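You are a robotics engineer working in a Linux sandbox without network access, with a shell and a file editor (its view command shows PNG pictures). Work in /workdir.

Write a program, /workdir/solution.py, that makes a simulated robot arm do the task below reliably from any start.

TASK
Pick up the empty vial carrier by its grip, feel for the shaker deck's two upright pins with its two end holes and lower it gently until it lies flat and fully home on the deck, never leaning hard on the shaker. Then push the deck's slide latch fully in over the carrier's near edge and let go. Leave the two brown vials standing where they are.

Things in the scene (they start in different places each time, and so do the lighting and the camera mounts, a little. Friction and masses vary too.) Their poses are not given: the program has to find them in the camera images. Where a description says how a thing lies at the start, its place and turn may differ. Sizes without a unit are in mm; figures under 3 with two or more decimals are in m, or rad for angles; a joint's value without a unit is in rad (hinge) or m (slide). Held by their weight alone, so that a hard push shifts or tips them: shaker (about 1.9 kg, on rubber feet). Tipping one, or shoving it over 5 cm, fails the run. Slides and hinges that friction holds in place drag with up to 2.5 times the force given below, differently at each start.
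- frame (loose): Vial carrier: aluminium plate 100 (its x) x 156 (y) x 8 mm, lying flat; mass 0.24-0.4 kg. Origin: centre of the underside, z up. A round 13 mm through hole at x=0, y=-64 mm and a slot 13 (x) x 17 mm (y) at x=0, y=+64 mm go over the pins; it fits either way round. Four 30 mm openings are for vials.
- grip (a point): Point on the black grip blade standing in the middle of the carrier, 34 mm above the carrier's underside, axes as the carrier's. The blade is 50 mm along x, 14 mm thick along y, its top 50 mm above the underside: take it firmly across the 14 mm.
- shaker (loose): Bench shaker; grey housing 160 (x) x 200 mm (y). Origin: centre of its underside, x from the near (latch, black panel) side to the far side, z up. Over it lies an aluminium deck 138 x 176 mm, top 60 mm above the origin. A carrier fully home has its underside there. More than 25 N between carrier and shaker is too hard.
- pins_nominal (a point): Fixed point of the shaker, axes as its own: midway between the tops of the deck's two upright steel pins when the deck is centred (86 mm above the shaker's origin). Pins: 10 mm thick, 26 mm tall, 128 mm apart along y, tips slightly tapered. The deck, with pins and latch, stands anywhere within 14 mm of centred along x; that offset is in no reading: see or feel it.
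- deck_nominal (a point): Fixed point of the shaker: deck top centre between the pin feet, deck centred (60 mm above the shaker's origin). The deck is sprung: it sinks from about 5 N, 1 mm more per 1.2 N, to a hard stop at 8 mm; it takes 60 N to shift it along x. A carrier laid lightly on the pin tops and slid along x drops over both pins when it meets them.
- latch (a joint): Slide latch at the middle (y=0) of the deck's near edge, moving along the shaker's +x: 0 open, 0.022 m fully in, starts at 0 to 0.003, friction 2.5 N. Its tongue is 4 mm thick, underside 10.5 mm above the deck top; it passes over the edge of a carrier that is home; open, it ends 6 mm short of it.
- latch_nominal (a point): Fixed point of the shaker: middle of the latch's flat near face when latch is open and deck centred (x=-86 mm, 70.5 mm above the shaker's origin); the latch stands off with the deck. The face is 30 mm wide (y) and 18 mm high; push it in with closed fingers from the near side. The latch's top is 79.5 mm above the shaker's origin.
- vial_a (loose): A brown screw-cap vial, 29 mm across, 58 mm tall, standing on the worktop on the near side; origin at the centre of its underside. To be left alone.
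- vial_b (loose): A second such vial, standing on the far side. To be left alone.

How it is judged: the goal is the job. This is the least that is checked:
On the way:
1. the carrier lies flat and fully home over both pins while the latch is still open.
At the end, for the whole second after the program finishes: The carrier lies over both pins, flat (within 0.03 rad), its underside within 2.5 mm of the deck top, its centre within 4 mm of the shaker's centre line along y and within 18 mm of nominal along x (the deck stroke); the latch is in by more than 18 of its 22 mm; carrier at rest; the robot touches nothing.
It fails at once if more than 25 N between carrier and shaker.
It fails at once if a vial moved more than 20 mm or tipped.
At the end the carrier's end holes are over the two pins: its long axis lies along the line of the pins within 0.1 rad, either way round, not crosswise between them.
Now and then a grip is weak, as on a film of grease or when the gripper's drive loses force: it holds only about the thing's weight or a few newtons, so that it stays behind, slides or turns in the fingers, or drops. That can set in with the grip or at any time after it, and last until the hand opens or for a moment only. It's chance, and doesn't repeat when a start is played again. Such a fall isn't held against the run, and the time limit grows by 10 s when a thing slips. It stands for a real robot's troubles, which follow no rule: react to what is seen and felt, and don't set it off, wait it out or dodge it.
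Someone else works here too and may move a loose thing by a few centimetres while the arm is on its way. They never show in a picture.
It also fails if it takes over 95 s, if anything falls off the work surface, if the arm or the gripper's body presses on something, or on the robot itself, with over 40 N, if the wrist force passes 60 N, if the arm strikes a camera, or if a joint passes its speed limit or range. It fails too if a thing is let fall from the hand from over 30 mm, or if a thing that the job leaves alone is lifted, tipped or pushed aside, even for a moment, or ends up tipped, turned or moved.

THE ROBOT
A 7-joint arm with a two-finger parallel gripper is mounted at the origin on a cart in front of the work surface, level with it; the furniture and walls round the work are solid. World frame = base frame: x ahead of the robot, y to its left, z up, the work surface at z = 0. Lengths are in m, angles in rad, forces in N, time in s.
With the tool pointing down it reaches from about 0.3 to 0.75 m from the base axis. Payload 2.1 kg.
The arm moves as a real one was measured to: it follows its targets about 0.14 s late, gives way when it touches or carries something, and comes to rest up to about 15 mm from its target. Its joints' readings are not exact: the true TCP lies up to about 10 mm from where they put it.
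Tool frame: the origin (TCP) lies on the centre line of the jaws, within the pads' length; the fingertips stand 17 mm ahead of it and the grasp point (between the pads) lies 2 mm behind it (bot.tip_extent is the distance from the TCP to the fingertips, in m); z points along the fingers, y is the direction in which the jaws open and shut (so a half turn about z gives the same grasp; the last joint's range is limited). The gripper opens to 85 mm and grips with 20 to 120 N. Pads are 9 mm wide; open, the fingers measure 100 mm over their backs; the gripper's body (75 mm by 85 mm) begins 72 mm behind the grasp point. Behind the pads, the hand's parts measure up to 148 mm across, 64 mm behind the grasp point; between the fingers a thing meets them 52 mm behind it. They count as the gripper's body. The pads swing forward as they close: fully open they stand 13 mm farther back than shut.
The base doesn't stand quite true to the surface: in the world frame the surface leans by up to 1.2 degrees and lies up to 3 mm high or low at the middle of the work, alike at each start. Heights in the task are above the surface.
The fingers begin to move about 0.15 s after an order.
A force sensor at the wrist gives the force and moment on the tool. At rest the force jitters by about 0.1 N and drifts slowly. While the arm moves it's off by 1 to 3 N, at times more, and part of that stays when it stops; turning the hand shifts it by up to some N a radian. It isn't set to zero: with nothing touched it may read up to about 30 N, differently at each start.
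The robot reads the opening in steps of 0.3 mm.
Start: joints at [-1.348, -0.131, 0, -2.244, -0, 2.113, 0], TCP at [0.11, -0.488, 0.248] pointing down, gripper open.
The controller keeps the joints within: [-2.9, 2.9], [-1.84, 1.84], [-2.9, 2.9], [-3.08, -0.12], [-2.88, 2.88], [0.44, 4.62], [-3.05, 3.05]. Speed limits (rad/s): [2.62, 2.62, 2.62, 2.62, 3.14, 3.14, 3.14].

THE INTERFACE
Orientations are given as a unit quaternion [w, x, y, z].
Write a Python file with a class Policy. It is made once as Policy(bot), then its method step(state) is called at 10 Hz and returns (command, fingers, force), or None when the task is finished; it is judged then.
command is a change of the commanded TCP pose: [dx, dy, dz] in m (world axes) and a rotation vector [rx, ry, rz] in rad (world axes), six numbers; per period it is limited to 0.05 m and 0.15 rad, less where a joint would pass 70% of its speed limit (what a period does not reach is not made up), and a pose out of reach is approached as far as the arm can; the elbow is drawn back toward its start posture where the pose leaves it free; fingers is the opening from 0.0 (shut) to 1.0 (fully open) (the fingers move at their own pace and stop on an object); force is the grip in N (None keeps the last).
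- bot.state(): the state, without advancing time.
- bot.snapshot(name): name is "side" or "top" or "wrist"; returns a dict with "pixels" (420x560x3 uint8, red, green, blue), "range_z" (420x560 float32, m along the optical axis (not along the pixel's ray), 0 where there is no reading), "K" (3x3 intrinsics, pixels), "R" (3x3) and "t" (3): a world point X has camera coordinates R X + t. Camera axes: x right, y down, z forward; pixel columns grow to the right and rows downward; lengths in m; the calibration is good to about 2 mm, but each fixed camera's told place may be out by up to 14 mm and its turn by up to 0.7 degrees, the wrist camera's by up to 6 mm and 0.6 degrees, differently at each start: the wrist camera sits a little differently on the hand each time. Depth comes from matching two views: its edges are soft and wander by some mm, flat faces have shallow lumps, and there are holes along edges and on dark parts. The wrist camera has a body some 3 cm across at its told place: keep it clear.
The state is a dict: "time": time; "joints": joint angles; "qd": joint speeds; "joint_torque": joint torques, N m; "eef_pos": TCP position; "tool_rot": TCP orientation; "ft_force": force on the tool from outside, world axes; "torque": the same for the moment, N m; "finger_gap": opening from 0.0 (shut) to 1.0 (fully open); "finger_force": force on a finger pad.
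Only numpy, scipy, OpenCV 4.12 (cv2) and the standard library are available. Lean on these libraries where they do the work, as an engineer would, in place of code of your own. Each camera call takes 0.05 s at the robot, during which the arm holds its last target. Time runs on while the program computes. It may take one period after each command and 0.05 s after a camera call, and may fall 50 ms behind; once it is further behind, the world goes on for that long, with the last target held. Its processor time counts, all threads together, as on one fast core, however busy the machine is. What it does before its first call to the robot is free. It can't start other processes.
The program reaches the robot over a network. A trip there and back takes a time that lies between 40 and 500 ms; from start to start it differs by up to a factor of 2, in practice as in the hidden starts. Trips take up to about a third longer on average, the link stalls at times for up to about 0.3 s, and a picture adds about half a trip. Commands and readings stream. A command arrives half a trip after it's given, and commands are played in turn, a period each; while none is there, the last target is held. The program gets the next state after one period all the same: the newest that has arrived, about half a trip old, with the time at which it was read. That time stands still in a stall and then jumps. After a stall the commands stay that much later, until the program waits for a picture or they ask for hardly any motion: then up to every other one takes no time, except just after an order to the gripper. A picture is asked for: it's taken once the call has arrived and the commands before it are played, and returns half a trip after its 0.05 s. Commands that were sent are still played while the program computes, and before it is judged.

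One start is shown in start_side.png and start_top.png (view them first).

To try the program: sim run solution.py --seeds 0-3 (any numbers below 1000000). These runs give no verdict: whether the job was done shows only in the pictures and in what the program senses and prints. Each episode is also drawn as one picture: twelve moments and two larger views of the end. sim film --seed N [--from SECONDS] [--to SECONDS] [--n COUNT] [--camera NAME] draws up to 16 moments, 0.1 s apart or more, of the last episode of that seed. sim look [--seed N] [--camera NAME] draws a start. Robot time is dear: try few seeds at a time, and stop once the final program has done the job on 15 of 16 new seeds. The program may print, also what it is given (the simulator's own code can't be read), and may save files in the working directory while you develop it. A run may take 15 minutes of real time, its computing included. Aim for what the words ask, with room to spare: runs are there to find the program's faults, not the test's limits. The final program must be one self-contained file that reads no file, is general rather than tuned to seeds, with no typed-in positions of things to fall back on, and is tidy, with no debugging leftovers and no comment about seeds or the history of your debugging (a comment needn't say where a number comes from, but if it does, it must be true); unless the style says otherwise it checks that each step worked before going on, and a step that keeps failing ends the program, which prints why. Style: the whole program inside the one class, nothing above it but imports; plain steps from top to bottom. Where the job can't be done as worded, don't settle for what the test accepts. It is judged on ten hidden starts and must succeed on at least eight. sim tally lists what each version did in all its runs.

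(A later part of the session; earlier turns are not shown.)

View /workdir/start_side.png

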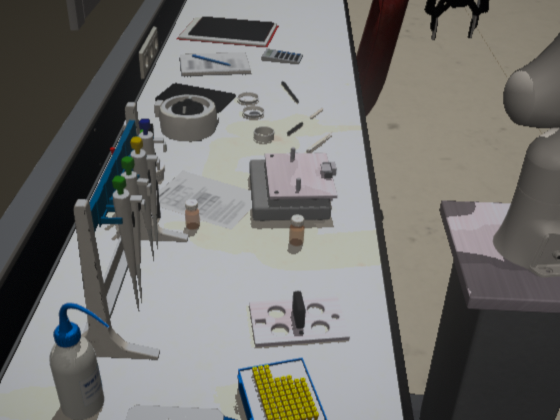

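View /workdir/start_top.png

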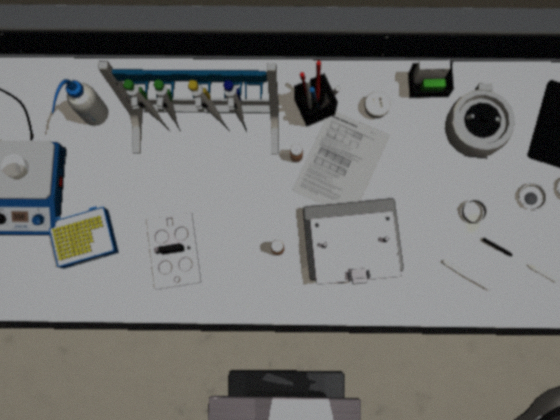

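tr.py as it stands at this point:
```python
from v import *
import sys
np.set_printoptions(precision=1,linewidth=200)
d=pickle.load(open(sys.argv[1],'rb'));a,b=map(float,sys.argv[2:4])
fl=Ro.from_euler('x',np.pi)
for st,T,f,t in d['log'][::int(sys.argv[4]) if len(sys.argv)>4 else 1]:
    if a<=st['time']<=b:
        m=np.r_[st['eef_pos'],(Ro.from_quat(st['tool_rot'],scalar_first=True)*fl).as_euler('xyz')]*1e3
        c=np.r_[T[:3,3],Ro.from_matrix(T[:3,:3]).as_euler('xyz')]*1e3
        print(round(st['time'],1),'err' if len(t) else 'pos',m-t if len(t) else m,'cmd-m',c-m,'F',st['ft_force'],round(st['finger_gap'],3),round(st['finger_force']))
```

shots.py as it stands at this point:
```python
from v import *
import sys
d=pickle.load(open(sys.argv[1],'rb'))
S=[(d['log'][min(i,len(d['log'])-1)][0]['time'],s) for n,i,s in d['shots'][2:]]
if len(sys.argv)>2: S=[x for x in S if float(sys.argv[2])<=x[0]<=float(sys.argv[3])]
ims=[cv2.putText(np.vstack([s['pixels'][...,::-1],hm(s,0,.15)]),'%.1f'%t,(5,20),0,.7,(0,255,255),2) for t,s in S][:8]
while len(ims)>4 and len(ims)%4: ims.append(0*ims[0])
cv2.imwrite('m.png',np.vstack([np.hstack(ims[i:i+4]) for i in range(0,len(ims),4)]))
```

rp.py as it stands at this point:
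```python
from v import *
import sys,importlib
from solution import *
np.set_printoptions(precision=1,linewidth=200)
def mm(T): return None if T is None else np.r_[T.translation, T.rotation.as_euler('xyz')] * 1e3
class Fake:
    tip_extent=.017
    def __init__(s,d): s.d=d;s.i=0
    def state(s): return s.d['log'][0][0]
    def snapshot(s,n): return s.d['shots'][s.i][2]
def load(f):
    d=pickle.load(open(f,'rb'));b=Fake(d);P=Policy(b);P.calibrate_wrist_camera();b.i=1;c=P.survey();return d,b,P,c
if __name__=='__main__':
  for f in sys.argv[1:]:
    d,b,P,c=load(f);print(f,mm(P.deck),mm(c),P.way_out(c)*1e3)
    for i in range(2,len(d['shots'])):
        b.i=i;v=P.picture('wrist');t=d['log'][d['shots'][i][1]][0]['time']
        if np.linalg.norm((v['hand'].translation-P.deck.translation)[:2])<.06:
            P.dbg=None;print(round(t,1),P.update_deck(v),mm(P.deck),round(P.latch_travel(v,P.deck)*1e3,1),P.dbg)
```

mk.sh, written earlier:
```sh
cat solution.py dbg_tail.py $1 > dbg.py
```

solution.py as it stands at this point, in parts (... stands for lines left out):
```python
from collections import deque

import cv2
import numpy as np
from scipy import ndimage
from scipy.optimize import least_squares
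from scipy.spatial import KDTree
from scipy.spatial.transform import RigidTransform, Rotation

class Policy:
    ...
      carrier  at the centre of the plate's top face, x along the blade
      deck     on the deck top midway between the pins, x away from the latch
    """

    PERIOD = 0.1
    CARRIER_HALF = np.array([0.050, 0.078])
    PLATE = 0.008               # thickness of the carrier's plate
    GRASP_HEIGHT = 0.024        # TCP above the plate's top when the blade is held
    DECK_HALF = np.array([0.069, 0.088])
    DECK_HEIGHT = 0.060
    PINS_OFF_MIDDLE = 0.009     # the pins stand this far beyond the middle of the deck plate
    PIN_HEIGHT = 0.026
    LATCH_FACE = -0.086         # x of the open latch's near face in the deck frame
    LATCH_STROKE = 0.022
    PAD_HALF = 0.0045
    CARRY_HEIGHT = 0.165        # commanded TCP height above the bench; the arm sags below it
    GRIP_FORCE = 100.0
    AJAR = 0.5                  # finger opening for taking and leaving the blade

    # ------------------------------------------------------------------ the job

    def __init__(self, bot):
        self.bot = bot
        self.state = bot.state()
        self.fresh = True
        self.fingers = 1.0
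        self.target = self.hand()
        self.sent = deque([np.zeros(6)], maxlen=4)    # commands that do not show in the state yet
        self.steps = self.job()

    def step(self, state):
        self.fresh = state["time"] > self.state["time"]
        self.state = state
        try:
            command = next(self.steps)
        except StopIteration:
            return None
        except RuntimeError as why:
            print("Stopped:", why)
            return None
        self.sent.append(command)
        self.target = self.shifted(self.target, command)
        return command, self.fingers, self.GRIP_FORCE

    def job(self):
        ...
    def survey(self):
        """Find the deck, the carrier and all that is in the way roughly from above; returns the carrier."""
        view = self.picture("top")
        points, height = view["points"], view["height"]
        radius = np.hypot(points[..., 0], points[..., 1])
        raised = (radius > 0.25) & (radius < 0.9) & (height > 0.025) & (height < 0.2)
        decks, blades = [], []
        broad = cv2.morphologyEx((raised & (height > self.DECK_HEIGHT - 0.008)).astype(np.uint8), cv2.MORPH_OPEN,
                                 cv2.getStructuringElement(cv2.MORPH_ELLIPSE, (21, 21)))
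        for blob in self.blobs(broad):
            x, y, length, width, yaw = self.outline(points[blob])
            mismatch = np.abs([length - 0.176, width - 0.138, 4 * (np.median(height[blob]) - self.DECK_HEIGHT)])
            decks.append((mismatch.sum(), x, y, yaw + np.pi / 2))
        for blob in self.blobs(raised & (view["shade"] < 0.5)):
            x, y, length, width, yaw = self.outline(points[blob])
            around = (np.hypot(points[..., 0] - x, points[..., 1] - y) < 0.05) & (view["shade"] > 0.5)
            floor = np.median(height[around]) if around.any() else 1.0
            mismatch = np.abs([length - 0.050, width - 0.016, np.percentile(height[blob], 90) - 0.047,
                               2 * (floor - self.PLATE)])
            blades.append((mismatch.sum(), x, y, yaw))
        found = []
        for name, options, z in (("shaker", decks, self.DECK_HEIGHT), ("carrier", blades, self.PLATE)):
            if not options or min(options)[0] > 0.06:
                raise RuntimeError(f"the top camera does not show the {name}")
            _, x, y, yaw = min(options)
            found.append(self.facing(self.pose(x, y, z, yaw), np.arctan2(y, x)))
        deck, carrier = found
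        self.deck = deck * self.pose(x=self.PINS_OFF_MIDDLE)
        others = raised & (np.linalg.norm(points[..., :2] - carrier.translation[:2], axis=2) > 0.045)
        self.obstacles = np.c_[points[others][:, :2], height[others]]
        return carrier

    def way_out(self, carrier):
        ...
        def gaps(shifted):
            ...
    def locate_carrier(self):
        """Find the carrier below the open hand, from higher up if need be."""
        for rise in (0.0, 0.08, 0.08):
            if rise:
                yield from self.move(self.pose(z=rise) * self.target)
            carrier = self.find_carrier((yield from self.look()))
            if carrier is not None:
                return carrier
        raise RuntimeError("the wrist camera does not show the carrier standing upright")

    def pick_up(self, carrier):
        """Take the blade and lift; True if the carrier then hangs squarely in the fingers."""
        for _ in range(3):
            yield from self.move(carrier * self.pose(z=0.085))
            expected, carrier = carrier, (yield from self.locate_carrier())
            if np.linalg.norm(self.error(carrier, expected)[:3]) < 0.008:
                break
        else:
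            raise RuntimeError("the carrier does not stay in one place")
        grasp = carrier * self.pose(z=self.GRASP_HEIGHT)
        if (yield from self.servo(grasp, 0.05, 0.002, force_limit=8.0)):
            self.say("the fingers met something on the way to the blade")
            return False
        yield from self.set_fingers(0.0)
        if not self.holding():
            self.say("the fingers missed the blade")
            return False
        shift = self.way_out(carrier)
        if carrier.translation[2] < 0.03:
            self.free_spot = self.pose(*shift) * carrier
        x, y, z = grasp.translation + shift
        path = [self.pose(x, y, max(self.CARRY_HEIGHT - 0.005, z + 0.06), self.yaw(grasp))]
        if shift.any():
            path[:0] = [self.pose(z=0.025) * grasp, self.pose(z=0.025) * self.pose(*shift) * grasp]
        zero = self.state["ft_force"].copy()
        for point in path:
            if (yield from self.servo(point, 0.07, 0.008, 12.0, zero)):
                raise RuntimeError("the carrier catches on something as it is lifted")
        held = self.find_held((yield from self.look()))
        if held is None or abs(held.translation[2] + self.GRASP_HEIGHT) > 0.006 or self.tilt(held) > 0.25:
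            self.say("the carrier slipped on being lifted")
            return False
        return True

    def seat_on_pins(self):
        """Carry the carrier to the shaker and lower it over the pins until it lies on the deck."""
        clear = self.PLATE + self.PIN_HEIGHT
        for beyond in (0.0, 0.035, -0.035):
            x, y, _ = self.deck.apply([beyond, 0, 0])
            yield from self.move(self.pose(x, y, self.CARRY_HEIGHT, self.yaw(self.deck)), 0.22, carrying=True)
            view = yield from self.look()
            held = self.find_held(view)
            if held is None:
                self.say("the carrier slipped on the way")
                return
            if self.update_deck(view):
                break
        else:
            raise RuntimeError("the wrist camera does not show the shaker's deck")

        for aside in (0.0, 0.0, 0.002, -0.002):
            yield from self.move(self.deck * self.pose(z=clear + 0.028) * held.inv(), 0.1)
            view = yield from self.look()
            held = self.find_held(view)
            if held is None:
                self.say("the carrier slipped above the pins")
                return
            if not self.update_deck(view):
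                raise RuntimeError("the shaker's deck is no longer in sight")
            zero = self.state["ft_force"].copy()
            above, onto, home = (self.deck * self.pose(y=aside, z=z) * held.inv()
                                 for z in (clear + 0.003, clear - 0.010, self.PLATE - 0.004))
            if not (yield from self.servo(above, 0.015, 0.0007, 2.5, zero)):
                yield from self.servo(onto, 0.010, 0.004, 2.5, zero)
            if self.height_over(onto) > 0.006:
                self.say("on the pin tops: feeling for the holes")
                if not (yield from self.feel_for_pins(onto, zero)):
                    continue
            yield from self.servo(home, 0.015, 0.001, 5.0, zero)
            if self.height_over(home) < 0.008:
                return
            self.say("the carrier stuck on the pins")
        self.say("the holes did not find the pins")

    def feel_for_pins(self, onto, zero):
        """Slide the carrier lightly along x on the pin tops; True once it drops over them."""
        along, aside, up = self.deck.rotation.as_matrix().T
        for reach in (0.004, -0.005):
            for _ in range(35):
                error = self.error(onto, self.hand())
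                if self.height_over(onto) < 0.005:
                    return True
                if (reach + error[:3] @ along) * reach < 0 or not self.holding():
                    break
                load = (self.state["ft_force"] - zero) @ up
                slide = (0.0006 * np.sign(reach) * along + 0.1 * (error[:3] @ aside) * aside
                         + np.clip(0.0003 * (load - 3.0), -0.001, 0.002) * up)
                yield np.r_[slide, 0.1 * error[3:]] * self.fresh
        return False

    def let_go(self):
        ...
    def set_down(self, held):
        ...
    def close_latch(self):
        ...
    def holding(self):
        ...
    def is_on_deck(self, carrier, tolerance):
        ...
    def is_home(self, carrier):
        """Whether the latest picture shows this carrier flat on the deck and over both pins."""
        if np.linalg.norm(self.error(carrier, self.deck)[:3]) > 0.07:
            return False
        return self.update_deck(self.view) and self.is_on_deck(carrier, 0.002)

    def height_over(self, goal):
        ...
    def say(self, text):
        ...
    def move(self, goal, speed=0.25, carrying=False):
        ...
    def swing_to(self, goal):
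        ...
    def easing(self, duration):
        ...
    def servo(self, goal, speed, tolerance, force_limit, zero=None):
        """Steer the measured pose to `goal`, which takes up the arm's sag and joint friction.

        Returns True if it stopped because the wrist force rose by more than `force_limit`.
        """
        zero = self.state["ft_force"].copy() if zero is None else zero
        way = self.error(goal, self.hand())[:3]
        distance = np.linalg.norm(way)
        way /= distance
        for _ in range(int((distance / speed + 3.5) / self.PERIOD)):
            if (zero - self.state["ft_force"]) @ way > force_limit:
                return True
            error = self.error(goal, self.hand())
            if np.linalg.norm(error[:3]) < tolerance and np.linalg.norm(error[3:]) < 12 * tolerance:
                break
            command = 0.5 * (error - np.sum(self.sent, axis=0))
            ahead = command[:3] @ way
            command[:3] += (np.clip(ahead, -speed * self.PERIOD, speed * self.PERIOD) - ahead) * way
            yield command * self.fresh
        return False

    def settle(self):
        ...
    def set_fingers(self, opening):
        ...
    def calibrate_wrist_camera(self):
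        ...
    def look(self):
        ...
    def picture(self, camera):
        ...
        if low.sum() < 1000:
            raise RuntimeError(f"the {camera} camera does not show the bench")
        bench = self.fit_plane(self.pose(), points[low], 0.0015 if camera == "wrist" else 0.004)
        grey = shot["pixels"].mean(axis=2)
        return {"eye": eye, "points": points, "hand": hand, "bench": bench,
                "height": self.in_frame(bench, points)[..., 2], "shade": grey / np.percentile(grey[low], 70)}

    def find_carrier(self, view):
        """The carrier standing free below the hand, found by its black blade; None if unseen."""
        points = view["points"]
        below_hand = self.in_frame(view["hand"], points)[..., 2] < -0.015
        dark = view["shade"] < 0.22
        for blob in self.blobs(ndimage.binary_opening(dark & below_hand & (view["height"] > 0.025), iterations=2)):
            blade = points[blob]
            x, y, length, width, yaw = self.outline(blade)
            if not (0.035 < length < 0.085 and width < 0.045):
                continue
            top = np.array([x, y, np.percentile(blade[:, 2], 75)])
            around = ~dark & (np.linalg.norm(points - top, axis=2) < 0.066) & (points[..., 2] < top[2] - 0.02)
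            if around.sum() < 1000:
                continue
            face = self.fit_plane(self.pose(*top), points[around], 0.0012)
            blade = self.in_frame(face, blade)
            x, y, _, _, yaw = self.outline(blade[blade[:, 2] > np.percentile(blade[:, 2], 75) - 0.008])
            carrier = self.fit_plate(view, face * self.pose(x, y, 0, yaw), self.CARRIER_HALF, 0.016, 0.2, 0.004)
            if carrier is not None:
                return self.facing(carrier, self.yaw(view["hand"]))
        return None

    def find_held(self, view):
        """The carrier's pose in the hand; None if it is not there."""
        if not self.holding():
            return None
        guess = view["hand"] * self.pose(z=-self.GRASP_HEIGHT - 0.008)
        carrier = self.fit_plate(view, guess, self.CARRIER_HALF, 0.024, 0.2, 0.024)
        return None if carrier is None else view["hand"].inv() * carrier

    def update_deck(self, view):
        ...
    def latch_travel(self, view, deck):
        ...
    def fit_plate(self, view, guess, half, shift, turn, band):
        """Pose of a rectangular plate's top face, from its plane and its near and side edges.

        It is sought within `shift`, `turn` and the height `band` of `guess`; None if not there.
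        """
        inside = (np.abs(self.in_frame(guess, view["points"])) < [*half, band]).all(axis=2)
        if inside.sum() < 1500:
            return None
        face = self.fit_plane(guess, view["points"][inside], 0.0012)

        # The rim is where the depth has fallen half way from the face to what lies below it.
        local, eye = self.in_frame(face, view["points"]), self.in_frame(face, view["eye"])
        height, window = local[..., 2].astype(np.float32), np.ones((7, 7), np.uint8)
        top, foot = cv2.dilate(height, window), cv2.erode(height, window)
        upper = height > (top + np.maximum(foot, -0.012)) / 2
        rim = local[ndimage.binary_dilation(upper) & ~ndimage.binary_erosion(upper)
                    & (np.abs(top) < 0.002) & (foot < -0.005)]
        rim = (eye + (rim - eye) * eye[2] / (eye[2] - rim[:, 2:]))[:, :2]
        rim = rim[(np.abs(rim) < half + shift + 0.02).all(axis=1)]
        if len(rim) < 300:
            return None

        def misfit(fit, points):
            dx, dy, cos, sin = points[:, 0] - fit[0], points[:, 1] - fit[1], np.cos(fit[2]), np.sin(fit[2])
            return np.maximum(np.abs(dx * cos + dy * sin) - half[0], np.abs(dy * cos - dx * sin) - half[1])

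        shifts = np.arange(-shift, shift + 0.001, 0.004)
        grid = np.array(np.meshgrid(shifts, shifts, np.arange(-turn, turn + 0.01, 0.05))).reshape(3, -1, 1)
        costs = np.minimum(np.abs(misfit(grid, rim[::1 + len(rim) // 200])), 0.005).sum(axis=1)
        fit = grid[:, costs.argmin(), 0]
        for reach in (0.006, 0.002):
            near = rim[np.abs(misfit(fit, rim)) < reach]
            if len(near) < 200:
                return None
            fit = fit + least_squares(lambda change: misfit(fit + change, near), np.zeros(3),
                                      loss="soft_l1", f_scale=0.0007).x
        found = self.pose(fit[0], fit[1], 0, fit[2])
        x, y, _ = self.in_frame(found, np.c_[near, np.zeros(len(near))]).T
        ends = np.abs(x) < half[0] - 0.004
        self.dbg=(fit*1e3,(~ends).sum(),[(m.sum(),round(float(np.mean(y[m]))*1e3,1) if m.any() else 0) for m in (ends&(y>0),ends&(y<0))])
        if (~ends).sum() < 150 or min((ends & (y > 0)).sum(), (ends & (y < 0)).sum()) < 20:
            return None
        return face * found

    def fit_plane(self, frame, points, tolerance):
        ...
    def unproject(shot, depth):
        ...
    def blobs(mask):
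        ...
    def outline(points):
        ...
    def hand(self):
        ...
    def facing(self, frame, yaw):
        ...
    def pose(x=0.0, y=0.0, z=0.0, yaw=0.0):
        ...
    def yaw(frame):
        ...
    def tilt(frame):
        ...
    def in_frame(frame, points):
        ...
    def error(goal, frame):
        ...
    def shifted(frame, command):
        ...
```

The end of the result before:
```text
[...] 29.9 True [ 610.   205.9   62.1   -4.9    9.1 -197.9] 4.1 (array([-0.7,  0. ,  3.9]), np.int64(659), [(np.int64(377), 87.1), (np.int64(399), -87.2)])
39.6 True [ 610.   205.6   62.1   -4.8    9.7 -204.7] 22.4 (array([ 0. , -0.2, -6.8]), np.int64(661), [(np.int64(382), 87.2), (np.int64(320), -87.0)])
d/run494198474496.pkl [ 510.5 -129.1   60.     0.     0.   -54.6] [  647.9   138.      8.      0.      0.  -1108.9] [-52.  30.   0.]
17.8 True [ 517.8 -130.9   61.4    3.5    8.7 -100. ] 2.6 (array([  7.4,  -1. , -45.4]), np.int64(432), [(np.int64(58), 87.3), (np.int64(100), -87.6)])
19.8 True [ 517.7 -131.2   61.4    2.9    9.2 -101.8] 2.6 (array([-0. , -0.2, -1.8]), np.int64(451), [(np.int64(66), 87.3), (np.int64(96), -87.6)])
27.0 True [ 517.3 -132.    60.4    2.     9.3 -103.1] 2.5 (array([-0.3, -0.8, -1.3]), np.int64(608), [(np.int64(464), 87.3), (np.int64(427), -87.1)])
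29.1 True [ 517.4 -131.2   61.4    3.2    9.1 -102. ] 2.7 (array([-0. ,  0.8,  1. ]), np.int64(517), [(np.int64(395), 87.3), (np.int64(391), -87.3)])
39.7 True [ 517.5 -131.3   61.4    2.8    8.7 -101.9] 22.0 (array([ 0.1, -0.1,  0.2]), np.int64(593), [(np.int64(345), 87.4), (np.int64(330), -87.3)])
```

```bash
cd /workdir; cat > ed.py <<'E'
s=open('solution.py').read()
def rep(a,b):
    global s
    assert s.count(a)==1,a
    s=s.replace(a,b)
def between(a,b,new):
    global s
    i=s.index(a);j=s.index(b,i);s=s[:i]+new+s[j:]
def save(): open('solution.py','w').write(s)
E
sed -i '/self.dbg=/d' solution.py; python3 - <<'E'
from ed import *
rep("# The rim is where the depth has fallen half way from the face to what lies below it.","# The rim is where the soft depth edge has fallen half way, or by 6 mm at a high step.")
between("        others = raised &","        return carrier\n\n    def way_out",'''        others = (np.abs(self.in_frame(carrier, points)[..., :2]) > self.CARRIER_HALF + 0.012).any(axis=2)
        self.obstacles = np.dstack([points[..., :2], height])[others & (height > 0.012) & (height < 0.2)]
''')
between("        path = [self.pose(x, y, max","                raise RuntimeError(\"the carrier catches",'''        path = [(self.pose(x, y, max(self.CARRY_HEIGHT + 0.005, z + 0.07), self.yaw(grasp)), 0.07, 0.015)]
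        if shift.any():
            low = self.pose(z=0.010) * grasp
            path[:0] = [(low, 0.03, 0.004), (self.pose(*shift) * low, 0.04, 0.008)]
        zero = self.state["ft_force"].copy()
        for point, speed, tolerance in path:
            if (yield from self.servo(point, speed, tolerance, 12.0, zero)):
''')
between("    def seat_on_pins","    def feel_for_pins",'''    def seat_on_pins(self):
        """Carry the carrier to the shaker and lower it over the pins until it lies on the deck."""
        for aside in (0.0, 0.0, 0.002, -0.002):
            held = yield from self.hover_over_pins()
            if held is None:
                self.say("the carrier slipped in the fingers")
                return
            zero = self.state["ft_force"].copy()
            onto = self.deck * self.pose(y=aside, z=self.PIN_HEIGHT - 0.004) * held.inv()
            home = self.deck * self.pose(z=self.PLATE - 0.005) * held.inv()
            yield from self.servo(onto, 0.013, 0.005, 2.5, zero)
            if self.height_over(onto) > 0.007:
                self.say("on the pin tops: feeling for the holes")
                yield from self.feel_for_pins(onto, zero)
            if self.height_over(onto) <= 0.007:
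                yield from self.servo(home, 0.013, 0.001, 5.0, zero)
            if self.height_over(home) < 0.009 or not self.holding():
                return
            self.say("the carrier did not go down over the pins")
            yield from self.servo(self.deck * self.pose(z=0.06) * held.inv(), 0.04, 0.015, 12.0)

    def hover_over_pins(self):
        """Bring the carrier over the deck and measure both; its pose in the hand, None if lost."""
        held, beyond = self.pose(z=-self.GRASP_HEIGHT), 0.0
        for _ in range(4):
            hover = self.deck * self.pose(x=beyond, z=self.HOVER_HEIGHT) * held.inv()
            yield from self.move(hover, 0.22, carrying=True)
            view = yield from self.look()
            held = self.find_held(view)
            if held is None or self.tilt(held) > 0.3:
                return None
            if not self.update_deck(view):
                beyond = 0.0 if beyond else 0.03
                continue
            beyond = 0.0
            offset = self.deck.inv() * view["hand"] * held
            if np.linalg.norm(offset.translation[:2]) < 0.012 and offset.rotation.magnitude() < 0.07:
                return held
        raise RuntimeError("the carrier cannot be lined up with the shaker's deck")

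''')
rep('''    GRIP_FORCE = 100.0
''','''    HOVER_HEIGHT = 0.081        # the same for the carrier's top above the deck
    GRIP_FORCE = 100.0
''')
rep('''on the pin tops; True once it drops over them."""''','''on the pin tops until it drops over them."""''')
rep('''                if self.height_over(onto) < 0.005:
                    return True
                if (reach + error[:3] @ along) * reach < 0 or not self.holding():
''','''                if self.height_over(onto) < 0.007 or not self.holding():
                    return
                if (reach + error[:3] @ along) * reach < 0:
''')
rep('''* self.fresh
        return False

    def let_go''','''* self.fresh

    def let_go''')
rep('''        return self.update_deck(self.view) and self.is_on_deck(carrier, 0.002)''','''        self.update_deck(self.view)
        return self.is_on_deck(carrier, 0.002)''')
save()
E
cat >> dbg_tail.py <<'E'
    def seat_on_pins(s):
        g = super().seat_on_pins(); prev = 1
        for c in g:
            yield c
            if len(s.tag) and getattr(s, 'H', None) is not None:
                r = mm(s.deck.inv() * s.hand() * s.H)
                if prev > 35 >= r[2]: s.say(f'  PINTOP {r}')
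                prev = r[2]
    def hover_over_pins(s):
        s.H = yield from super().hover_over_pins(); return s.H
E
sh mk.sh; sim run dbg.py --seeds 5,11,15,23
```

```text
seed 5: ran (40.54 s, 0.17 s of it while the program computed)
  peaks (forces smoothed over 0.04 s; joint_speed as a share of its limit): {'wrist_N': 10.27, 'joint_speed': 0.36}
  printed:
      0.0 s  cam [ 4.7 -3.3  1.7]
      0.0 s  way_out [-39.   22.5   0. ] from [  647.9   138.      8.      0.      0.  -1108.9] deck [ 510.5 -129.1   60.     0.     0.   -54.6]
      5.1 s  carrier [  650.8   133.3     7.3    -9.      7.8 -1176.4]
      7.4 s  carrier [  650.8   133.8     7.6    -8.5     7.3 -1177.5]
      9.8 s    servo False err [-0.2 -0.4  1.9  0.4  0.4 -0. ] F [0.2 0.  0.6]
     10.5 s  way_out [-42.4  42.4   0. ] from [  650.8   133.8     7.6    -8.5     7.3 -1177.5] deck [ 510.5 -129.1   60.     0.     0.   -54.6]
     12.3 s    servo False err [ 0.4  2.3 -2.   1.  -0.3 -0. ] F [ 0.2  0.2 -3.6]
     14.1 s    servo False err [ 4.6  1.8 -0.  -2.6  2.   2.2] F [-0.3 -0.1 -4.3]
     16.1 s    servo False err [  0.5  -3.6 -13.9  -0.4  -2.1   0.2] F [-0.2 -0.6 -3.4]
     16.6 s  held [  0.4  -0.7 -24.8  -0.7  -0.6  -2.3] gap 0.129 F 98 rel [   79.2   307.8    76.6     0.6    -3.2 -1125.2]
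     19.6 s  held [  0.4  -0.7 -24.7  -0.1  -0.1  -1.2] gap 0.129 F 98 rel [  3.6  -2.5  69.3 -14.8  25.3  -9.2]
     19.6 s  deck True [ 517.8 -130.7   61.4    3.3    8.9 -100.7] latch 2.6
     23.0 s    PINTOP [-1.9  0.4 34.1  1.1 -1.4 -0.2]
     23.7 s    servo False err [-0.8  0.5  3.6  1.3 -0.5 -0.3] F [-0.7 -0.4 -0.4]
     26.2 s    servo True err [ 1.2 -0.2  4.7  1.5 -0.4 -1.5] F [-2.4 -0.2  5. ]
     26.8 s  held [ -0.1  -0.8 -24.7  -2.5   1.7  -1.1] gap 0.129 F 98 rel [ 0.7 -0.2  7.1 -1.  -0.2 -1.4]
     26.8 s  on_deck True [ 0.8 -0.2  7.1 -1.  -0.2 -1.5]
     28.9 s  carrier [ 518.9 -130.1   69.2    3.2    9.7  -98.5]
     28.9 s  deck True [ 517.3 -131.1   61.3    3.     9.4 -100.5] latch 3.1
     28.9 s  on_deck True [1.3 1.2 7.9 0.3 0.3 2. ]
     32.4 s    servo False err [-0.5  0.2  1.6  0.1 -0.6 -0.4] F [-0.  -0.2 -0.4]
     35.8 s    servo True err [-6.1 -0.7 -0.7  0.4 11.   2.5] F [-8.7  1.4  4.4]
     39.1 s  carrier [ 518.6 -130.3   69.3    3.4   10.   -96.4]
     39.1 s  deck True [ 517.5 -131.4   61.4    3.4    8.  -102. ] latch 21.7
     39.1 s  on_deck True [ 0.9  1.3  7.8 -0.1  1.9  5.5]
     39.1 s  the latch is in by 21.7 mm
     39.1 s  done: the carrier is home and the latch is in
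    /workdir/d/run655737507867.pkl
seed 11: ran (40.63 s, 0.07 s of it while the program computed)
  peaks (forces smoothed over 0.04 s; joint_speed as a share of its limit): {'wrist_N': 10.95, 'joint_speed': 0.18}
  printed:
      0.0 s  cam [-4.  -3.4  1.5]
      0.0 s  way_out [0. 0. 0.] from [ 498.5 -204.7    8.     0.     0.   316.3] deck [ 417.9  231.1   60.     0.     0.  -138.9]
      4.7 s  carrier [ 515.7 -209.3    9.7   12.9    7.9  206. ]
      6.9 s  carrier [ 515.7 -209.9    9.8   11.5    7.1  203.8]
      9.3 s    servo False err [-0.6  0.2  1.8  0.   0.3  1.2] F [-0.1 -0.   0.3]
      9.9 s  way_out [0. 0. 0.] from [ 515.7 -209.9    9.8   11.5    7.1  203.8] deck [ 417.9  231.1   60.     0.     0.  -138.9]
     12.2 s    servo False err [ -0.2  -0.1 -13.4  -2.6  -0.4  -3. ] F [ 0.5 -0.6 -3.4]
     12.8 s  held [  0.5  -0.1 -25.5   4.9   0.1  -2.6] gap 0.129 F 98 rel [ 158.1 -423.4   72.3    3.9    1.7  336.6]
     17.9 s  held [  0.5  -0.4 -25.4   4.9  -0.2  -3.2] gap 0.129 F 98 rel [-6.1 -6.1 73.3  6.9 14.9  6.2]
     17.9 s  deck False [ 417.9  231.1   60.     0.     0.  -138.9] latch nan
     20.2 s  held [  0.4  -0.4 -25.4   4.9  -0.6  -3.5] gap 0.129 F 98 rel [25.1 -2.  72.6 10.   8.3 -7.4]
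     20.2 s  deck True [ 442.8  228.8   63.6   12.4   11.5 -200.9] latch 2.3
     23.5 s    PINTOP [ 0.3 -0.8 33.9 -1.7 -1.   1.1]
     24.1 s    servo False err [ 0.2 -0.5  4.1 -1.6 -1.   1. ] F [-0.1 -0.1  0.2]
     25.7 s    servo True err [ 0.4 -0.3  4.5 -1.2 -1.6  1.2] F [-0.9 -0.5  5.7]
     26.3 s  held [  0.2  -0.3 -25.4   4.7   1.   -2.6] gap 0.129 F 99 rel [ 0.5 -0.1  7.5 -1.  -0.8  2.2]
     26.3 s  on_deck True [ 0.5 -0.1  7.5 -1.  -0.9  2.2]
     28.1 s  carrier [ 443.3  229.5   71.4   12.2   11.4 -197.9]
     28.1 s  deck True [ 442.5  228.7   63.5   11.9   11.3 -201. ] latch 2.6
     28.1 s  on_deck True [0.6 1.  7.9 0.2 0.1 3.1]
     31.9 s    servo False err [0.1 0.1 1.8 0.2 0.1 0.4] F [ 0.3 -0.1  0. ]
     35.9 s    servo True err [-5.8  0.4 -0.7 -3.   8.3  1.2] F [-9.2  0.2  3.7]
     39.3 s  carrier [ 443.1  229.8   71.4   12.2   12.3 -197.5]
     39.3 s  deck True [ 442.3  228.9   63.6   12.7   10.4 -201.2] latch 22.0
     39.3 s  on_deck True [ 0.5  1.1  7.8 -0.5  2.   3.7]
     39.3 s  the latch is in by 22.0 mm
     39.3 s  done: the carrier is home and the latch is in
    /workdir/d/run656452695379.pkl
seed 15: ran (10.87 s, 0.07 s of it while the program computed)
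  peaks (forces smoothed over 0.04 s; joint_speed as a share of its limit): {'wrist_N': 1.42, 'joint_speed': 0.28}
  printed:
      0.0 s  cam [ 1.   3.3 -3.3]
      0.0 s  way_out [0. 0. 0.] from [  534.8   -88.8     8.      0.      0.  -1372. ] deck [ 526.   132.8   60.     0.     0.  -180.7]
      4.4 s  carrier None
      7.0 s  carrier None
      9.2 s  carrier None
    Stopped: the wrist camera does not show the carrier standing upright
    /workdir/d/run630081683577.pkl
seed 23: ran (34.95 s, 0.15 s of it while the program computed)
  peaks (forces smoothed over 0.04 s; joint_speed as a share of its limit): {'wrist_N': 10.29, 'joint_speed': 0.22}; upsets: ['frame was moved 27 mm at 1.9 s']
  printed:
      0.0 s  cam [-1.2 -2.3 -4.8]
      0.0 s  way_out [0. 0. 0.] from [ 559.4  -96.9    8.     0.     0.  -446.4] deck [ 552.7  122.6   60.     0.     0.  -155.3]
      4.2 s  carrier [ 583.1  -78.2    9.2    0.8    4.4 -474.1]
      6.5 s  carrier [ 582.7  -78.1    9.2    0.4    4.5 -476.7]
      8.3 s    servo False err [-1.  -0.1  0.7  0.4  2.4 -0.1] F [-0.   0.1 -0. ]
      9.1 s  way_out [0. 0. 0.] from [ 582.7  -78.1    9.2    0.4    4.5 -476.7] deck [ 552.7  122.6   60.     0.     0.  -155.3]
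     11.6 s    servo False err [  0.3  -0.2 -11.1  -2.    1.2  -0.6] F [ 0.9 -0.9 -5.9]
     12.2 s  held [  0.6  -0.6 -24.7   1.2  -0.8  -0.1] gap 0.129 F 98 rel [  61.4 -194.6   83.4    0.8   -2.3 -321.8]
     14.5 s  held [  0.5  -0.7 -24.7   1.3  -0.7   0.7] gap 0.129 F 98 rel [ 0.9  1.8 69.5 11.3 26.   6.1]
     14.5 s  deck True [ 556.2  128.1   62.3    6.7    5.4 -166.8] latch 1.3
     17.7 s    PINTOP [-0.6 -2.5 34.  -5.1 -1.8  2.3]
     18.4 s    servo False err [ 0.4 -1.5  3.9 -5.5 -2.5  2.4] F [-0.1  0.1 -0. ]
     20.5 s    servo True err [ 1.   0.   4.7 -1.1 -0.6 -3.6] F [-1.5 -0.7  5.1]
     21.1 s  held [  0.2  -0.6 -24.6   1.2   1.    1.7] gap 0.129 F 99 rel [ 0.7  0.1  7.3 -0.8 -0.2 -2.7]
     21.1 s  on_deck True [ 0.7  0.1  7.3 -0.8 -0.2 -2.8]
     23.1 s  carrier [ 557.1  128.8   70.1    6.9    5.9 -167.3]
     23.1 s  deck True [ 556.   128.6   62.3    6.9    5.1 -166.8] latch 1.8
     23.1 s  on_deck True [ 1.1  0.5  7.9 -0.   0.8 -0.5]
     26.6 s    servo False err [-0.2 -0.1  1.6  0.1 -0.5  0.5] F [-0.3 -0.  -0.2]
     30.4 s    servo True err [-6.1  0.6 -0.8 -2.9 10.6  1.2] F [-9.   0.7  3.4]
     33.5 s  carrier [ 557.1  128.9   70.2    7.5    6.5 -167.2]
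     33.5 s  deck True [ 555.7  128.6   62.4    6.7    4.5 -169.1] latch 22.3
     33.5 s  on_deck True [1.3 0.6 7.8 0.8 2.1 1.9]
     33.5 s  the latch is in by 22.3 mm
     33.5 s  done: the carrier is home and the latch is in
    /workdir/d/run651543782198.pkl
seed 5 drawn, picture: /workdir/pics/film_16_5.png
seed 11 drawn, picture: /workdir/pics/film_16_11.png
seed 15 drawn, picture: /workdir/pics/film_16_15.png
seed 23 drawn, picture: /workdir/pics/film_16_23.png
4 run
```

```bash
cd /workdir; python3 tr.py d/run651543782198.pkl 14.3 19 2; echo; python3 tr.py d/run655737507867.pkl 19.4 24 2;  python3 shots.py d/run656452695379.pkl 16 21; cp m.png m1.png; python3 shots.py d/run630081683577.pkl
```

View /workdir/m.png

View /workdir/m1.png

```text
14.6 err [-1.8 -4.3 45.1  3.3 20.1 17.2] cmd-m [ -1.4  -1.4   8.3 -11.2 -41.2 -17.9] F [-14.9  10.2  -4.7] 0.129 98
14.8 err [-0.5 -3.8 43.9  4.3 11.5 13.5] cmd-m [ -3.3  -1.9   6.9 -13.4 -31.5 -15.5] F [-14.4  10.   -4.2] 0.129 98
15.0 err [-1.4 -3.3 40.8  2.8  7.   8.6] cmd-m [ -2.2  -2.4   7.3 -12.4 -27.1 -11.2] F [-14.8   9.8  -5. ] 0.129 99
15.2 err [-2.8 -3.7 39.   0.7  8.4  8.5] cmd-m [  0.5  -1.5   6.6  -9.9 -36.1 -17.1] F [-14.8  10.2  -4.5] 0.129 98
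15.4 err [-2.1 -4.  37.6  1.1  2.   4.1] cmd-m [ -0.7  -0.8   5.4 -11.1 -24.9 -10.6] F [-15.   10.2  -4.1] 0.129 99
15.6 err [-2.8 -3.7 35.8  0.3 -0.2  2. ] cmd-m [  0.8  -1.    4.6 -10.4 -22.7  -8.7] F [-15.1  10.2  -4.6] 0.129 99
15.8 err [-3.9 -3.8 34.7 -1.5  1.3  2.5] cmd-m [  3.6  -0.3   3.2  -7.2 -28.2 -12.6] F [-15.   10.2  -4.7] 0.129 98
16.0 err [-3.2 -4.1 33.8 -0.9 -3.   1.3] cmd-m [  2.9   0.6   1.6  -8.1 -18.6  -9.5] F [-14.5  10.1  -4.9] 0.129 98
16.2 err [-3.2 -4.  31.7 -1.6 -3.1  1.1] cmd-m [  3.8   0.9   1.1  -6.8 -18.3 -10.1] F [-14.5  10.1  -4.5] 0.129 98
16.4 err [-3.6 -3.8 28.8 -3.2 -0.3  1.7] cmd-m [  5.7   1.3   1.6  -3.2 -23.5 -12.5] F [-14.8  10.   -4.6] 0.129 98
16.6 err [-2.5 -3.6 26.1 -2.7 -2.8  1.5] cmd-m [  4.3   1.7   1.7  -3.6 -17.  -11.4] F [-14.6  10.1  -4.6] 0.129 98
16.8 err [-2.1 -3.4 23.5 -3.1 -2.8  1.5] cmd-m [  4.5   2.2   1.8  -2.  -16.9 -12.5] F [-14.2   9.9  -4.7] 0.129 98
17.0 err [-2.4 -3.2 20.9 -4.4 -0.8  2.2] cmd-m [  5.9   2.7   1.9   1.6 -20.4 -14.4] F [-14.8  10.1  -4.7] 0.129 98
17.2 err [-1.4 -2.8 18.4 -3.9 -2.9  2. ] cmd-m [  4.6   2.8   1.8   1.6 -14.9 -14.2] F [-14.7  10.1  -4.7] 0.129 98
17.4 err [-1.1 -2.7 15.7 -4.3 -2.7  2.1] cmd-m [  4.6   3.3   2.    3.7 -15.  -15.5] F [-14.4  10.1  -4.7] 0.129 98
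17.6 err [-1.3 -2.5 13.1 -5.2 -1.2  2.4] cmd-m [  5.5   4.    2.1   7.  -17.3 -16.6] F [-14.5  10.   -4.1] 0.129 98
17.8 err [-0.4 -2.  10.8 -4.6 -3.2  2.3] cmd-m [  4.2   3.8   1.8   7.2 -12.3 -17. ] F [-14.9  10.2  -4.2] 0.129 98
18.0 err [-0.3 -1.8  8.1 -5.1 -2.7  2.4] cmd-m [  4.3   4.3   1.9   9.5 -12.7 -18.3] F [-14.6  10.2  -4.7] 0.129 98
18.2 err [-0.5 -1.9  5.9 -5.8 -1.2  2.5] cmd-m [  4.9   5.1   2.7  12.8 -14.8 -19.2] F [-14.7   9.5  -4.5] 0.129 98
18.4 err [ 0.2 -1.7 22.9 -5.4 -2.5  2.4] cmd-m [  3.8   4.5   3.   13.6 -11.1 -19.8] F [-14.9  10.2  -4.7] 0.129 98
18.6 err [ 0.5 -1.4 21.3 -5.4 -2.9  2.7] cmd-m [  3.5   4.3   2.   15.5 -10.  -21.1] F [-14.7  10.   -4.8] 0.129 98
18.8 err [ 0.4 -1.7 19.6 -5.  -1.6  0.8] cmd-m [  3.6   5.3   1.1  16.9 -11.6 -19. ] F [-14.6   9.6  -4.4] 0.129 98

19.7 err [ -3.5  -0.2  45.8 -17.7  16.4  37.5] cmd-m [ -3.7   1.2   8.4  27.4 -37.8 -21. ] F [  0.9 -11.9  -4.1] 0.129 98
19.9 err [ -2.7  -0.3  44.8 -10.4   8.2  27. ] cmd-m [ -4.7   1.4   6.8  19.4 -28.1 -11.8] F [  1.  -12.   -4.3] 0.129 98
20.1 err [-3.8 -1.4 42.2 -5.3  3.7 17.5] cmd-m [ -3.    3.1   6.8  13.8 -22.8  -3.6] F [  0.2 -12.   -4.2] 0.129 98
20.3 err [-4.7 -0.  40.6 -4.5  5.  19.3] cmd-m [ -0.8   1.4   5.9  18.1 -30.  -19.5] F [  0.8 -11.8  -4.3] 0.129 98
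20.5 err [-4.   0.8 39.5 -1.4 -0.6 16.3] cmd-m [ -1.6  -0.3   4.4  11.8 -19.6 -15.9] F [  0.9 -11.3  -4.3] 0.129 98
20.7 err [-4.9 -0.2 38.1  0.3 -2.3 11.7] cmd-m [  0.5   1.5   3.3  10.  -17.1 -14.1] F [  0.4 -12.5  -4.3] 0.129 98
20.9 err [-5.6  0.4 37.3  1.  -0.9 12.2] cmd-m [  2.8   0.5   1.6  10.9 -21.4 -22.9] F [  0.5 -12.   -4. ] 0.129 98
21.1 err [-5.   1.  36.6  1.  -4.5 13.2] cmd-m [  2.5  -1.1  -0.3   8.4 -12.5 -25.4] F [  0.7 -11.6  -4.1] 0.129 98
21.3 err [-5.3  0.3 35.1  1.2 -4.1 10.4] cmd-m [  4.2   0.3  -1.3   8.6 -12.3 -25.8] F [  1.3 -11.5  -4. ] 0.129 98
21.5 err [-5.5  0.4 32.2  1.6 -1.4  7.6] cmd-m [  6.   -0.3  -0.9   8.  -17.  -26. ] F [  0.7 -12.   -4.3] 0.129 98
21.7 err [-4.3  1.  29.4  1.2 -2.9  4.7] cmd-m [  4.9  -1.7  -0.6   7.2 -11.8 -22.8] F [  0.4 -11.8  -4.2] 0.129 98
21.9 err [-4.1  0.7 26.4  1.3 -1.9  2.9] cmd-m [  5.9  -1.1  -0.2   7.4 -13.3 -22.3] F [  0.6 -11.7  -4. ] 0.129 98
22.1 err [-4.3  0.4 24.1  1.5 -0.2  2. ] cmd-m [  7.3  -1.1  -0.4   6.4 -16.3 -22.2] F [  0.9 -11.8  -4.2] 0.129 98
22.3 err [-3.1  0.6 21.3  1.2 -2.   0.7] cmd-m [  6.2  -1.7  -0.2   6.2 -11.6 -20.3] F [  0.6 -11.5  -4.2] 0.129 98
22.5 err [-2.9  0.7 18.6  1.3 -1.1  0.5] cmd-m [  6.9  -1.9  -0.1   6.  -13.3 -20.6] F [  0.4 -12.2  -4.4] 0.129 98
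22.7 err [-2.9  0.5 16.   1.4  0.1  0. ] cmd-m [  7.9  -1.8   0.    5.1 -15.4 -20.1] F [  0.5 -11.6  -4.1] 0.129 98
22.9 err [-2.   0.4 13.5  1.1 -1.5 -0.3] cmd-m [  6.9  -1.9  -0.1   5.2 -11.4 -19.3] F [  0.3 -11.6  -4.1] 0.129 98
23.1 err [-1.7  0.5 11.1  1.2 -1.2 -0.3] cmd-m [  7.3  -2.2  -0.3   4.8 -12.5 -19.6] F [  0.9 -12.3  -4.5] 0.129 98
23.3 err [-1.7  0.2  8.8  1.3 -0.3 -0.9] cmd-m [  8.   -1.8  -0.5   4.  -13.6 -18.2] F [  0.1 -11.5  -4.3] 0.129 98
23.5 err [-1.1  0.4  6.1  1.2 -0.7 -0.5] cmd-m [  7.4  -2.3   0.4   3.8 -12.1 -18.6] F [  0.2 -11.6  -4.2] 0.129 98
23.7 err [-0.6  0.5 22.6  1.3 -0.5 -0.3] cmd-m [  7.1  -2.4   1.3   3.4 -12.7 -19. ] F [ -0.  -12.   -4.5] 0.129 98
23.9 err [-0.7  0.3 20.8  1.4  0.6 -0.5] cmd-m [  7.4  -2.2   0.5   2.5 -14.4 -18.1] F [  0.5 -11.7  -4.1] 0.129 98
```

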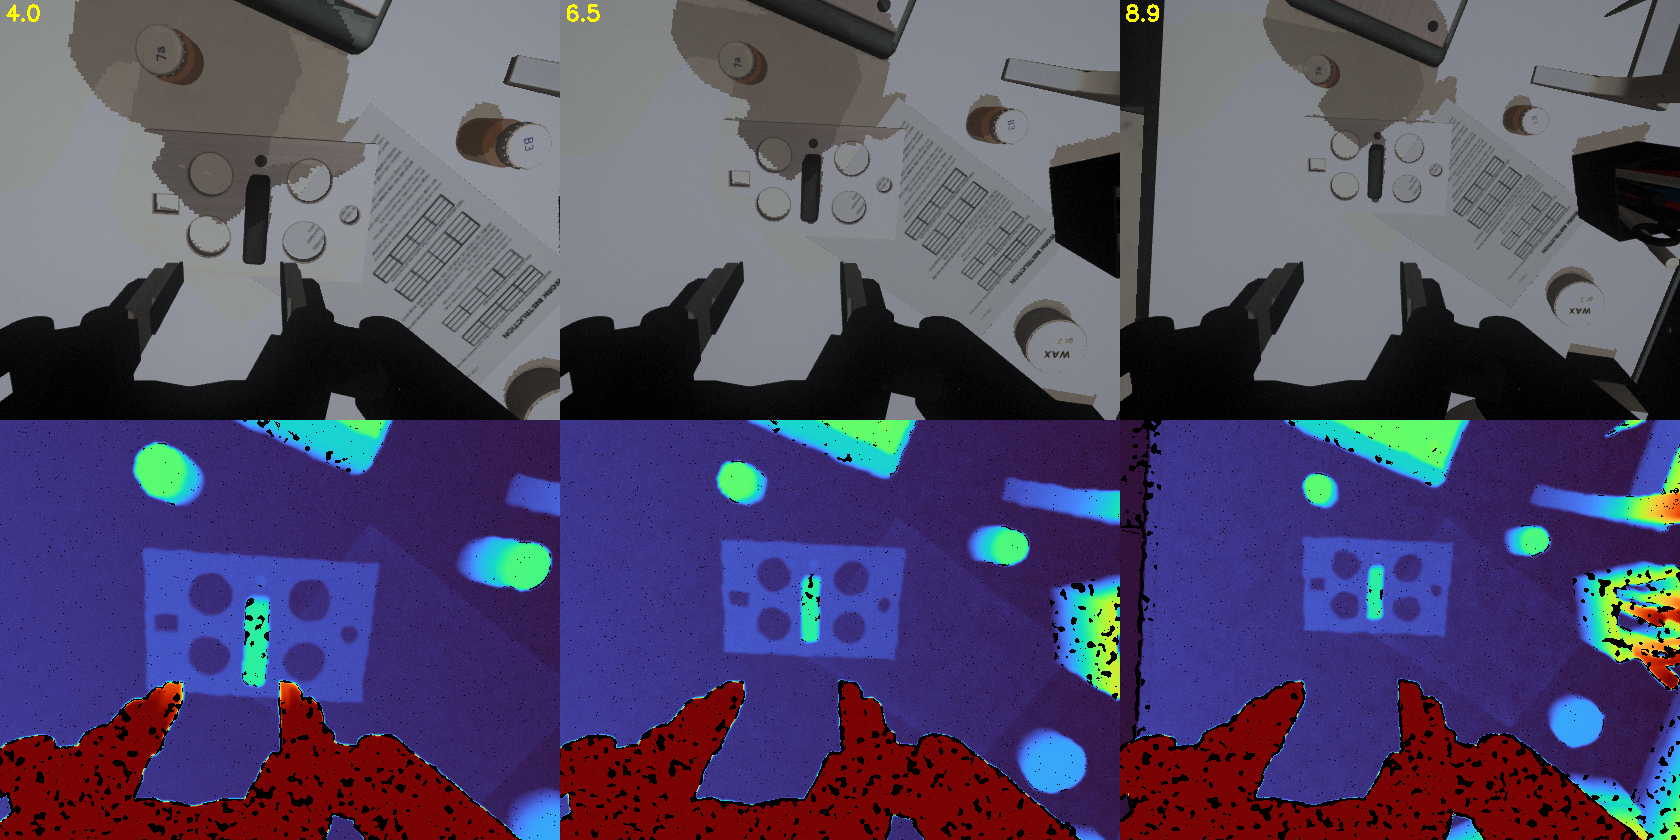

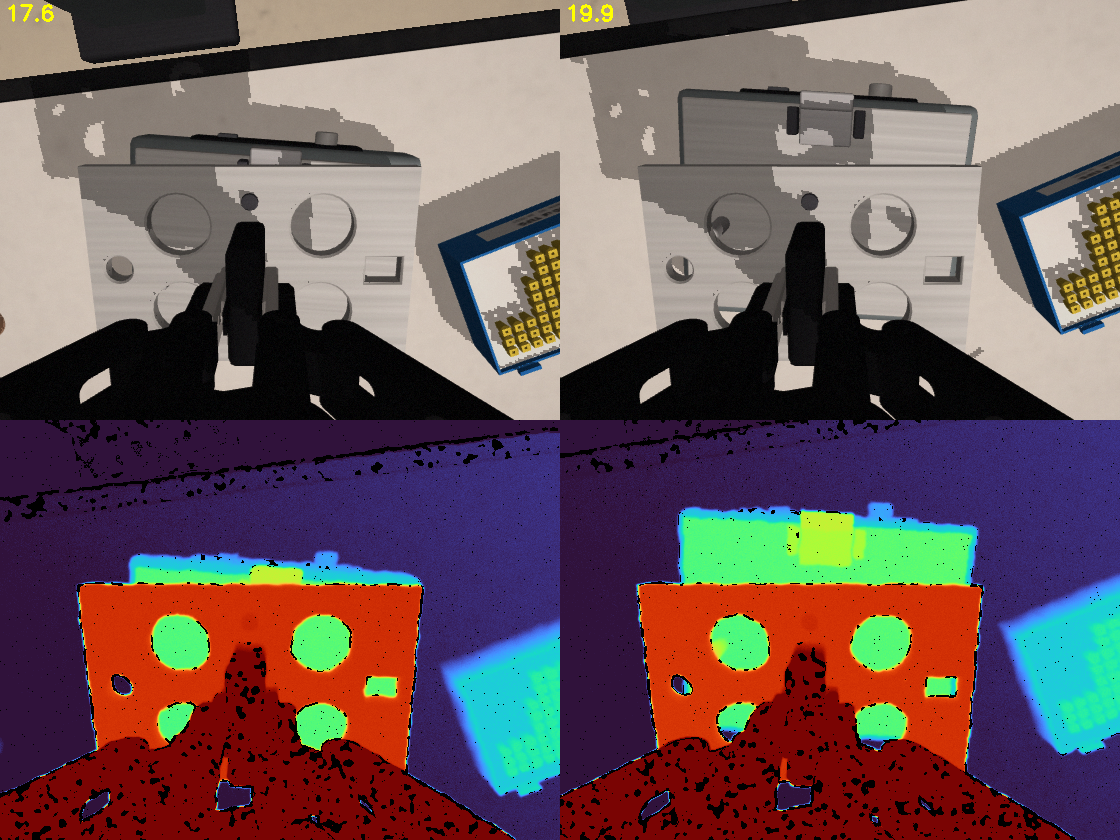

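```bash
cd /workdir; python3 - <<'E'
from ed import *
rep("from collections import deque\n\n","")
rep("        self.sent = deque([np.zeros(6)], maxlen=4)    # commands that do not show in the state yet\n","        self.pending = np.zeros(6)    # motion that is ordered but does not show in the state yet\n")
rep("self.sent.append(command)","self.pending = 0.72 * self.pending + command")
rep("0.5 * (error - np.sum(self.sent, axis=0))","0.6 * (error - self.pending)")
rep('''        way /= distance
''','''        way /= distance
        up = goal.rotation.apply([0, 0, 1])
        if abs(way @ up) > 0.8:    # going up or down: line up at once, not along the way
            way = np.sign(way @ up) * up
''')
between("        for blob in self.blobs(raised & (view","        found = []",'''        for blob in self.blobs(raised):
            x, y, length, width, yaw = self.outline(points[blob])
            floor = np.median(height[np.hypot(points[..., 0] - x, points[..., 1] - y) < 0.05])
            mismatch = np.abs([length - 0.052, width - 0.018, np.percentile(height[blob], 90) - 0.046,
                               2 * (floor - self.PLATE), 0.03 * np.median(view["shade"][blob])])
            blades.append((mismatch.sum(), x, y, yaw))
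''')
between("    def find_carrier","    def find_held",'''    def find_carrier(self, view):
        """The carrier standing free below the hand, found by its blade; None if unseen."""
        points, height = view["points"], view["height"]
        clear = ndimage.binary_erosion(self.in_frame(view["hand"], points)[..., 2] < -0.015, iterations=3)
        for level in np.arange(0.03, 0.14, 0.015):
            for blob in self.blobs(ndimage.binary_opening(clear & (height > level), iterations=2)):
                blade = points[blob]
                x, y, length, width, _ = self.outline(blade)
                if not (0.038 < length < 0.08 and width < min(0.04, 0.7 * length)):
                    continue
                top = np.array([x, y, np.percentile(blade[:, 2], 75)])
                around = (np.linalg.norm(points - top, axis=2) < 0.066) & (points[..., 2] < top[2] - 0.02)
                if around.sum() < 1000:
                    continue
                face = self.fit_plane(self.pose(*top), points[around], 0.0012)
                blade = self.in_frame(face, blade)
                blade = blade[np.abs(blade[:, 2] - self.BLADE_HEIGHT) < 0.006]
                if len(blade) < 100:
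                    continue
                x, y, _, _, yaw = self.outline(blade)
                carrier = self.fit_plate(view, face * self.pose(x, y, 0, yaw), self.CARRIER_HALF, 0.016, 0.2, 0.004)
                if carrier is not None:
                    return self.facing(carrier, self.yaw(view["hand"]))
        return None

''')
rep("    GRASP_HEIGHT =","    BLADE_HEIGHT = 0.042        # top of the blade above the plate's top\n    GRASP_HEIGHT =")
save()
E
cat > rp2.py <<'E'
from rp import *
import time
for f in sorted(glob.glob('d/run*')):
    d,b,P,c=load(f);print(f,mm(P.deck),mm(c))
    for i in range(2,len(d['shots'])):
        b.i=i;v=P.picture('wrist');st=d['log'][d['shots'][i][1]][0]
        if st['finger_gap']>.3:
            t=time.process_time();r=P.find_carrier(v);print('  ',round(st['time'],1),mm(r),round(time.process_time()-t,2))
E
python3 rp2.py
```

```text
d/run267136117598.pkl [ 611.1  210.3   60.     0.     0.  -209.5] [ 609.7 -136.5    8.     0.     0.  1011.6]
   5.2 [ 602.7 -141.5    9.     1.8    1.6  975.7] 0.13
   7.4 [ 602.4 -141.9    9.1    1.5    1.1  972.4] 0.14
d/run267336830812.pkl [ 510.5 -129.1   60.     0.     0.   -54.6] [  648.2   137.5     8.      0.      0.  -1108.9]
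   4.7 [  651.    133.3     7.5    -8.7     7.1 -1176.5] 0.15
   7.0 [  650.9   133.6     7.6    -8.8     7.6 -1176.5] 0.14
d/run494073488016.pkl [ 611.1  210.3   60.     0.     0.  -209.5] [ 609.7 -136.5    8.     0.     0.  1011.6]
   5.3 [ 602.9 -141.5    9.1    1.9    0.8  974.5] 0.14
   7.5 [ 602.5 -142.1    9.1    1.4    1.3  972.5] 0.14
   29.9 [ 610.6  205.8   70.    -5.6    9.8 -201. ] 0.49
   39.6 [ 610.3  205.9   70.    -5.3   10.3 -202.1] 0.4
d/run494198474496.pkl [ 510.5 -129.1   60.     0.     0.   -54.6] [  648.2   137.5     8.      0.      0.  -1108.9]
   4.8 [  651.    133.2     7.3    -9.      7.9 -1175.7] 0.14
   7.1 [  650.9   133.7     7.6    -8.6     7.5 -1177.7] 0.14
   29.1 [ 518.6 -131.2   69.2    3.3    9.5 -100.4] 0.3
   39.7 [ 518.4 -131.2   69.3    2.7    9.   -99.8] 0.3
d/run630081683577.pkl [ 526.   132.8   60.     0.     0.  -180.7] [  534.3   -88.7     8.      0.      0.  -1575.2]
   4.0 [  537.1  -102.9     9.7   -14.7    -6.1 -1431.5] 0.22
   6.5 [  537.   -102.6     9.9   -13.5    -5.2 -1428.3] 0.21
   8.9 [  536.9  -102.6     9.8   -13.1    -3.9 -1428.2] 0.14
d/run651543782198.pkl [ 552.7  122.6   60.     0.     0.  -155.3] [ 559.7  -96.3    8.     0.     0.  -463.1]
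   4.0 [ 583.1  -78.2    9.3    0.5    4.6 -474.1] 0.14
   6.2 [ 582.7  -78.1    9.2    0.2    4.5 -476.8] 0.16
   22.7 [ 557.1  128.8   70.1    6.8    5.7 -167.3] 0.24
   33.3 [ 557.1  128.9   70.2    7.2    6.4 -167.2] 0.22
d/run655737507867.pkl [ 510.5 -129.1   60.     0.     0.   -54.6] [  648.2   137.5     8.      0.      0.  -1108.9]
   4.8 [  650.8   133.3     7.3    -9.      7.4 -1176.4] 0.17
   7.1 [  650.8   133.8     7.6    -8.6     7.5 -1177.5] 0.14
   28.6 [ 518.9 -130.1   69.2    3.2    9.4  -98.5] 0.32
   38.9 [ 518.6 -130.3   69.3    3.3    9.4  -96.4] 0.22
d/run656452695379.pkl [ 417.9  231.1   60.     0.     0.  -138.9] [ 498.6 -206.4    8.     0.     0.   128.6]
   4.2 [ 515.8 -209.3    9.7   12.9    7.9  206. ] 0.15
   6.7 [ 515.7 -209.9    9.8   11.5    6.9  203.8] 0.14
   27.9 [ 443.3  229.5   71.4   12.3   11.2 -197.9] 0.22
   38.9 [ 443.1  229.8   71.4   12.2   12.2 -197.5] 0.25
```

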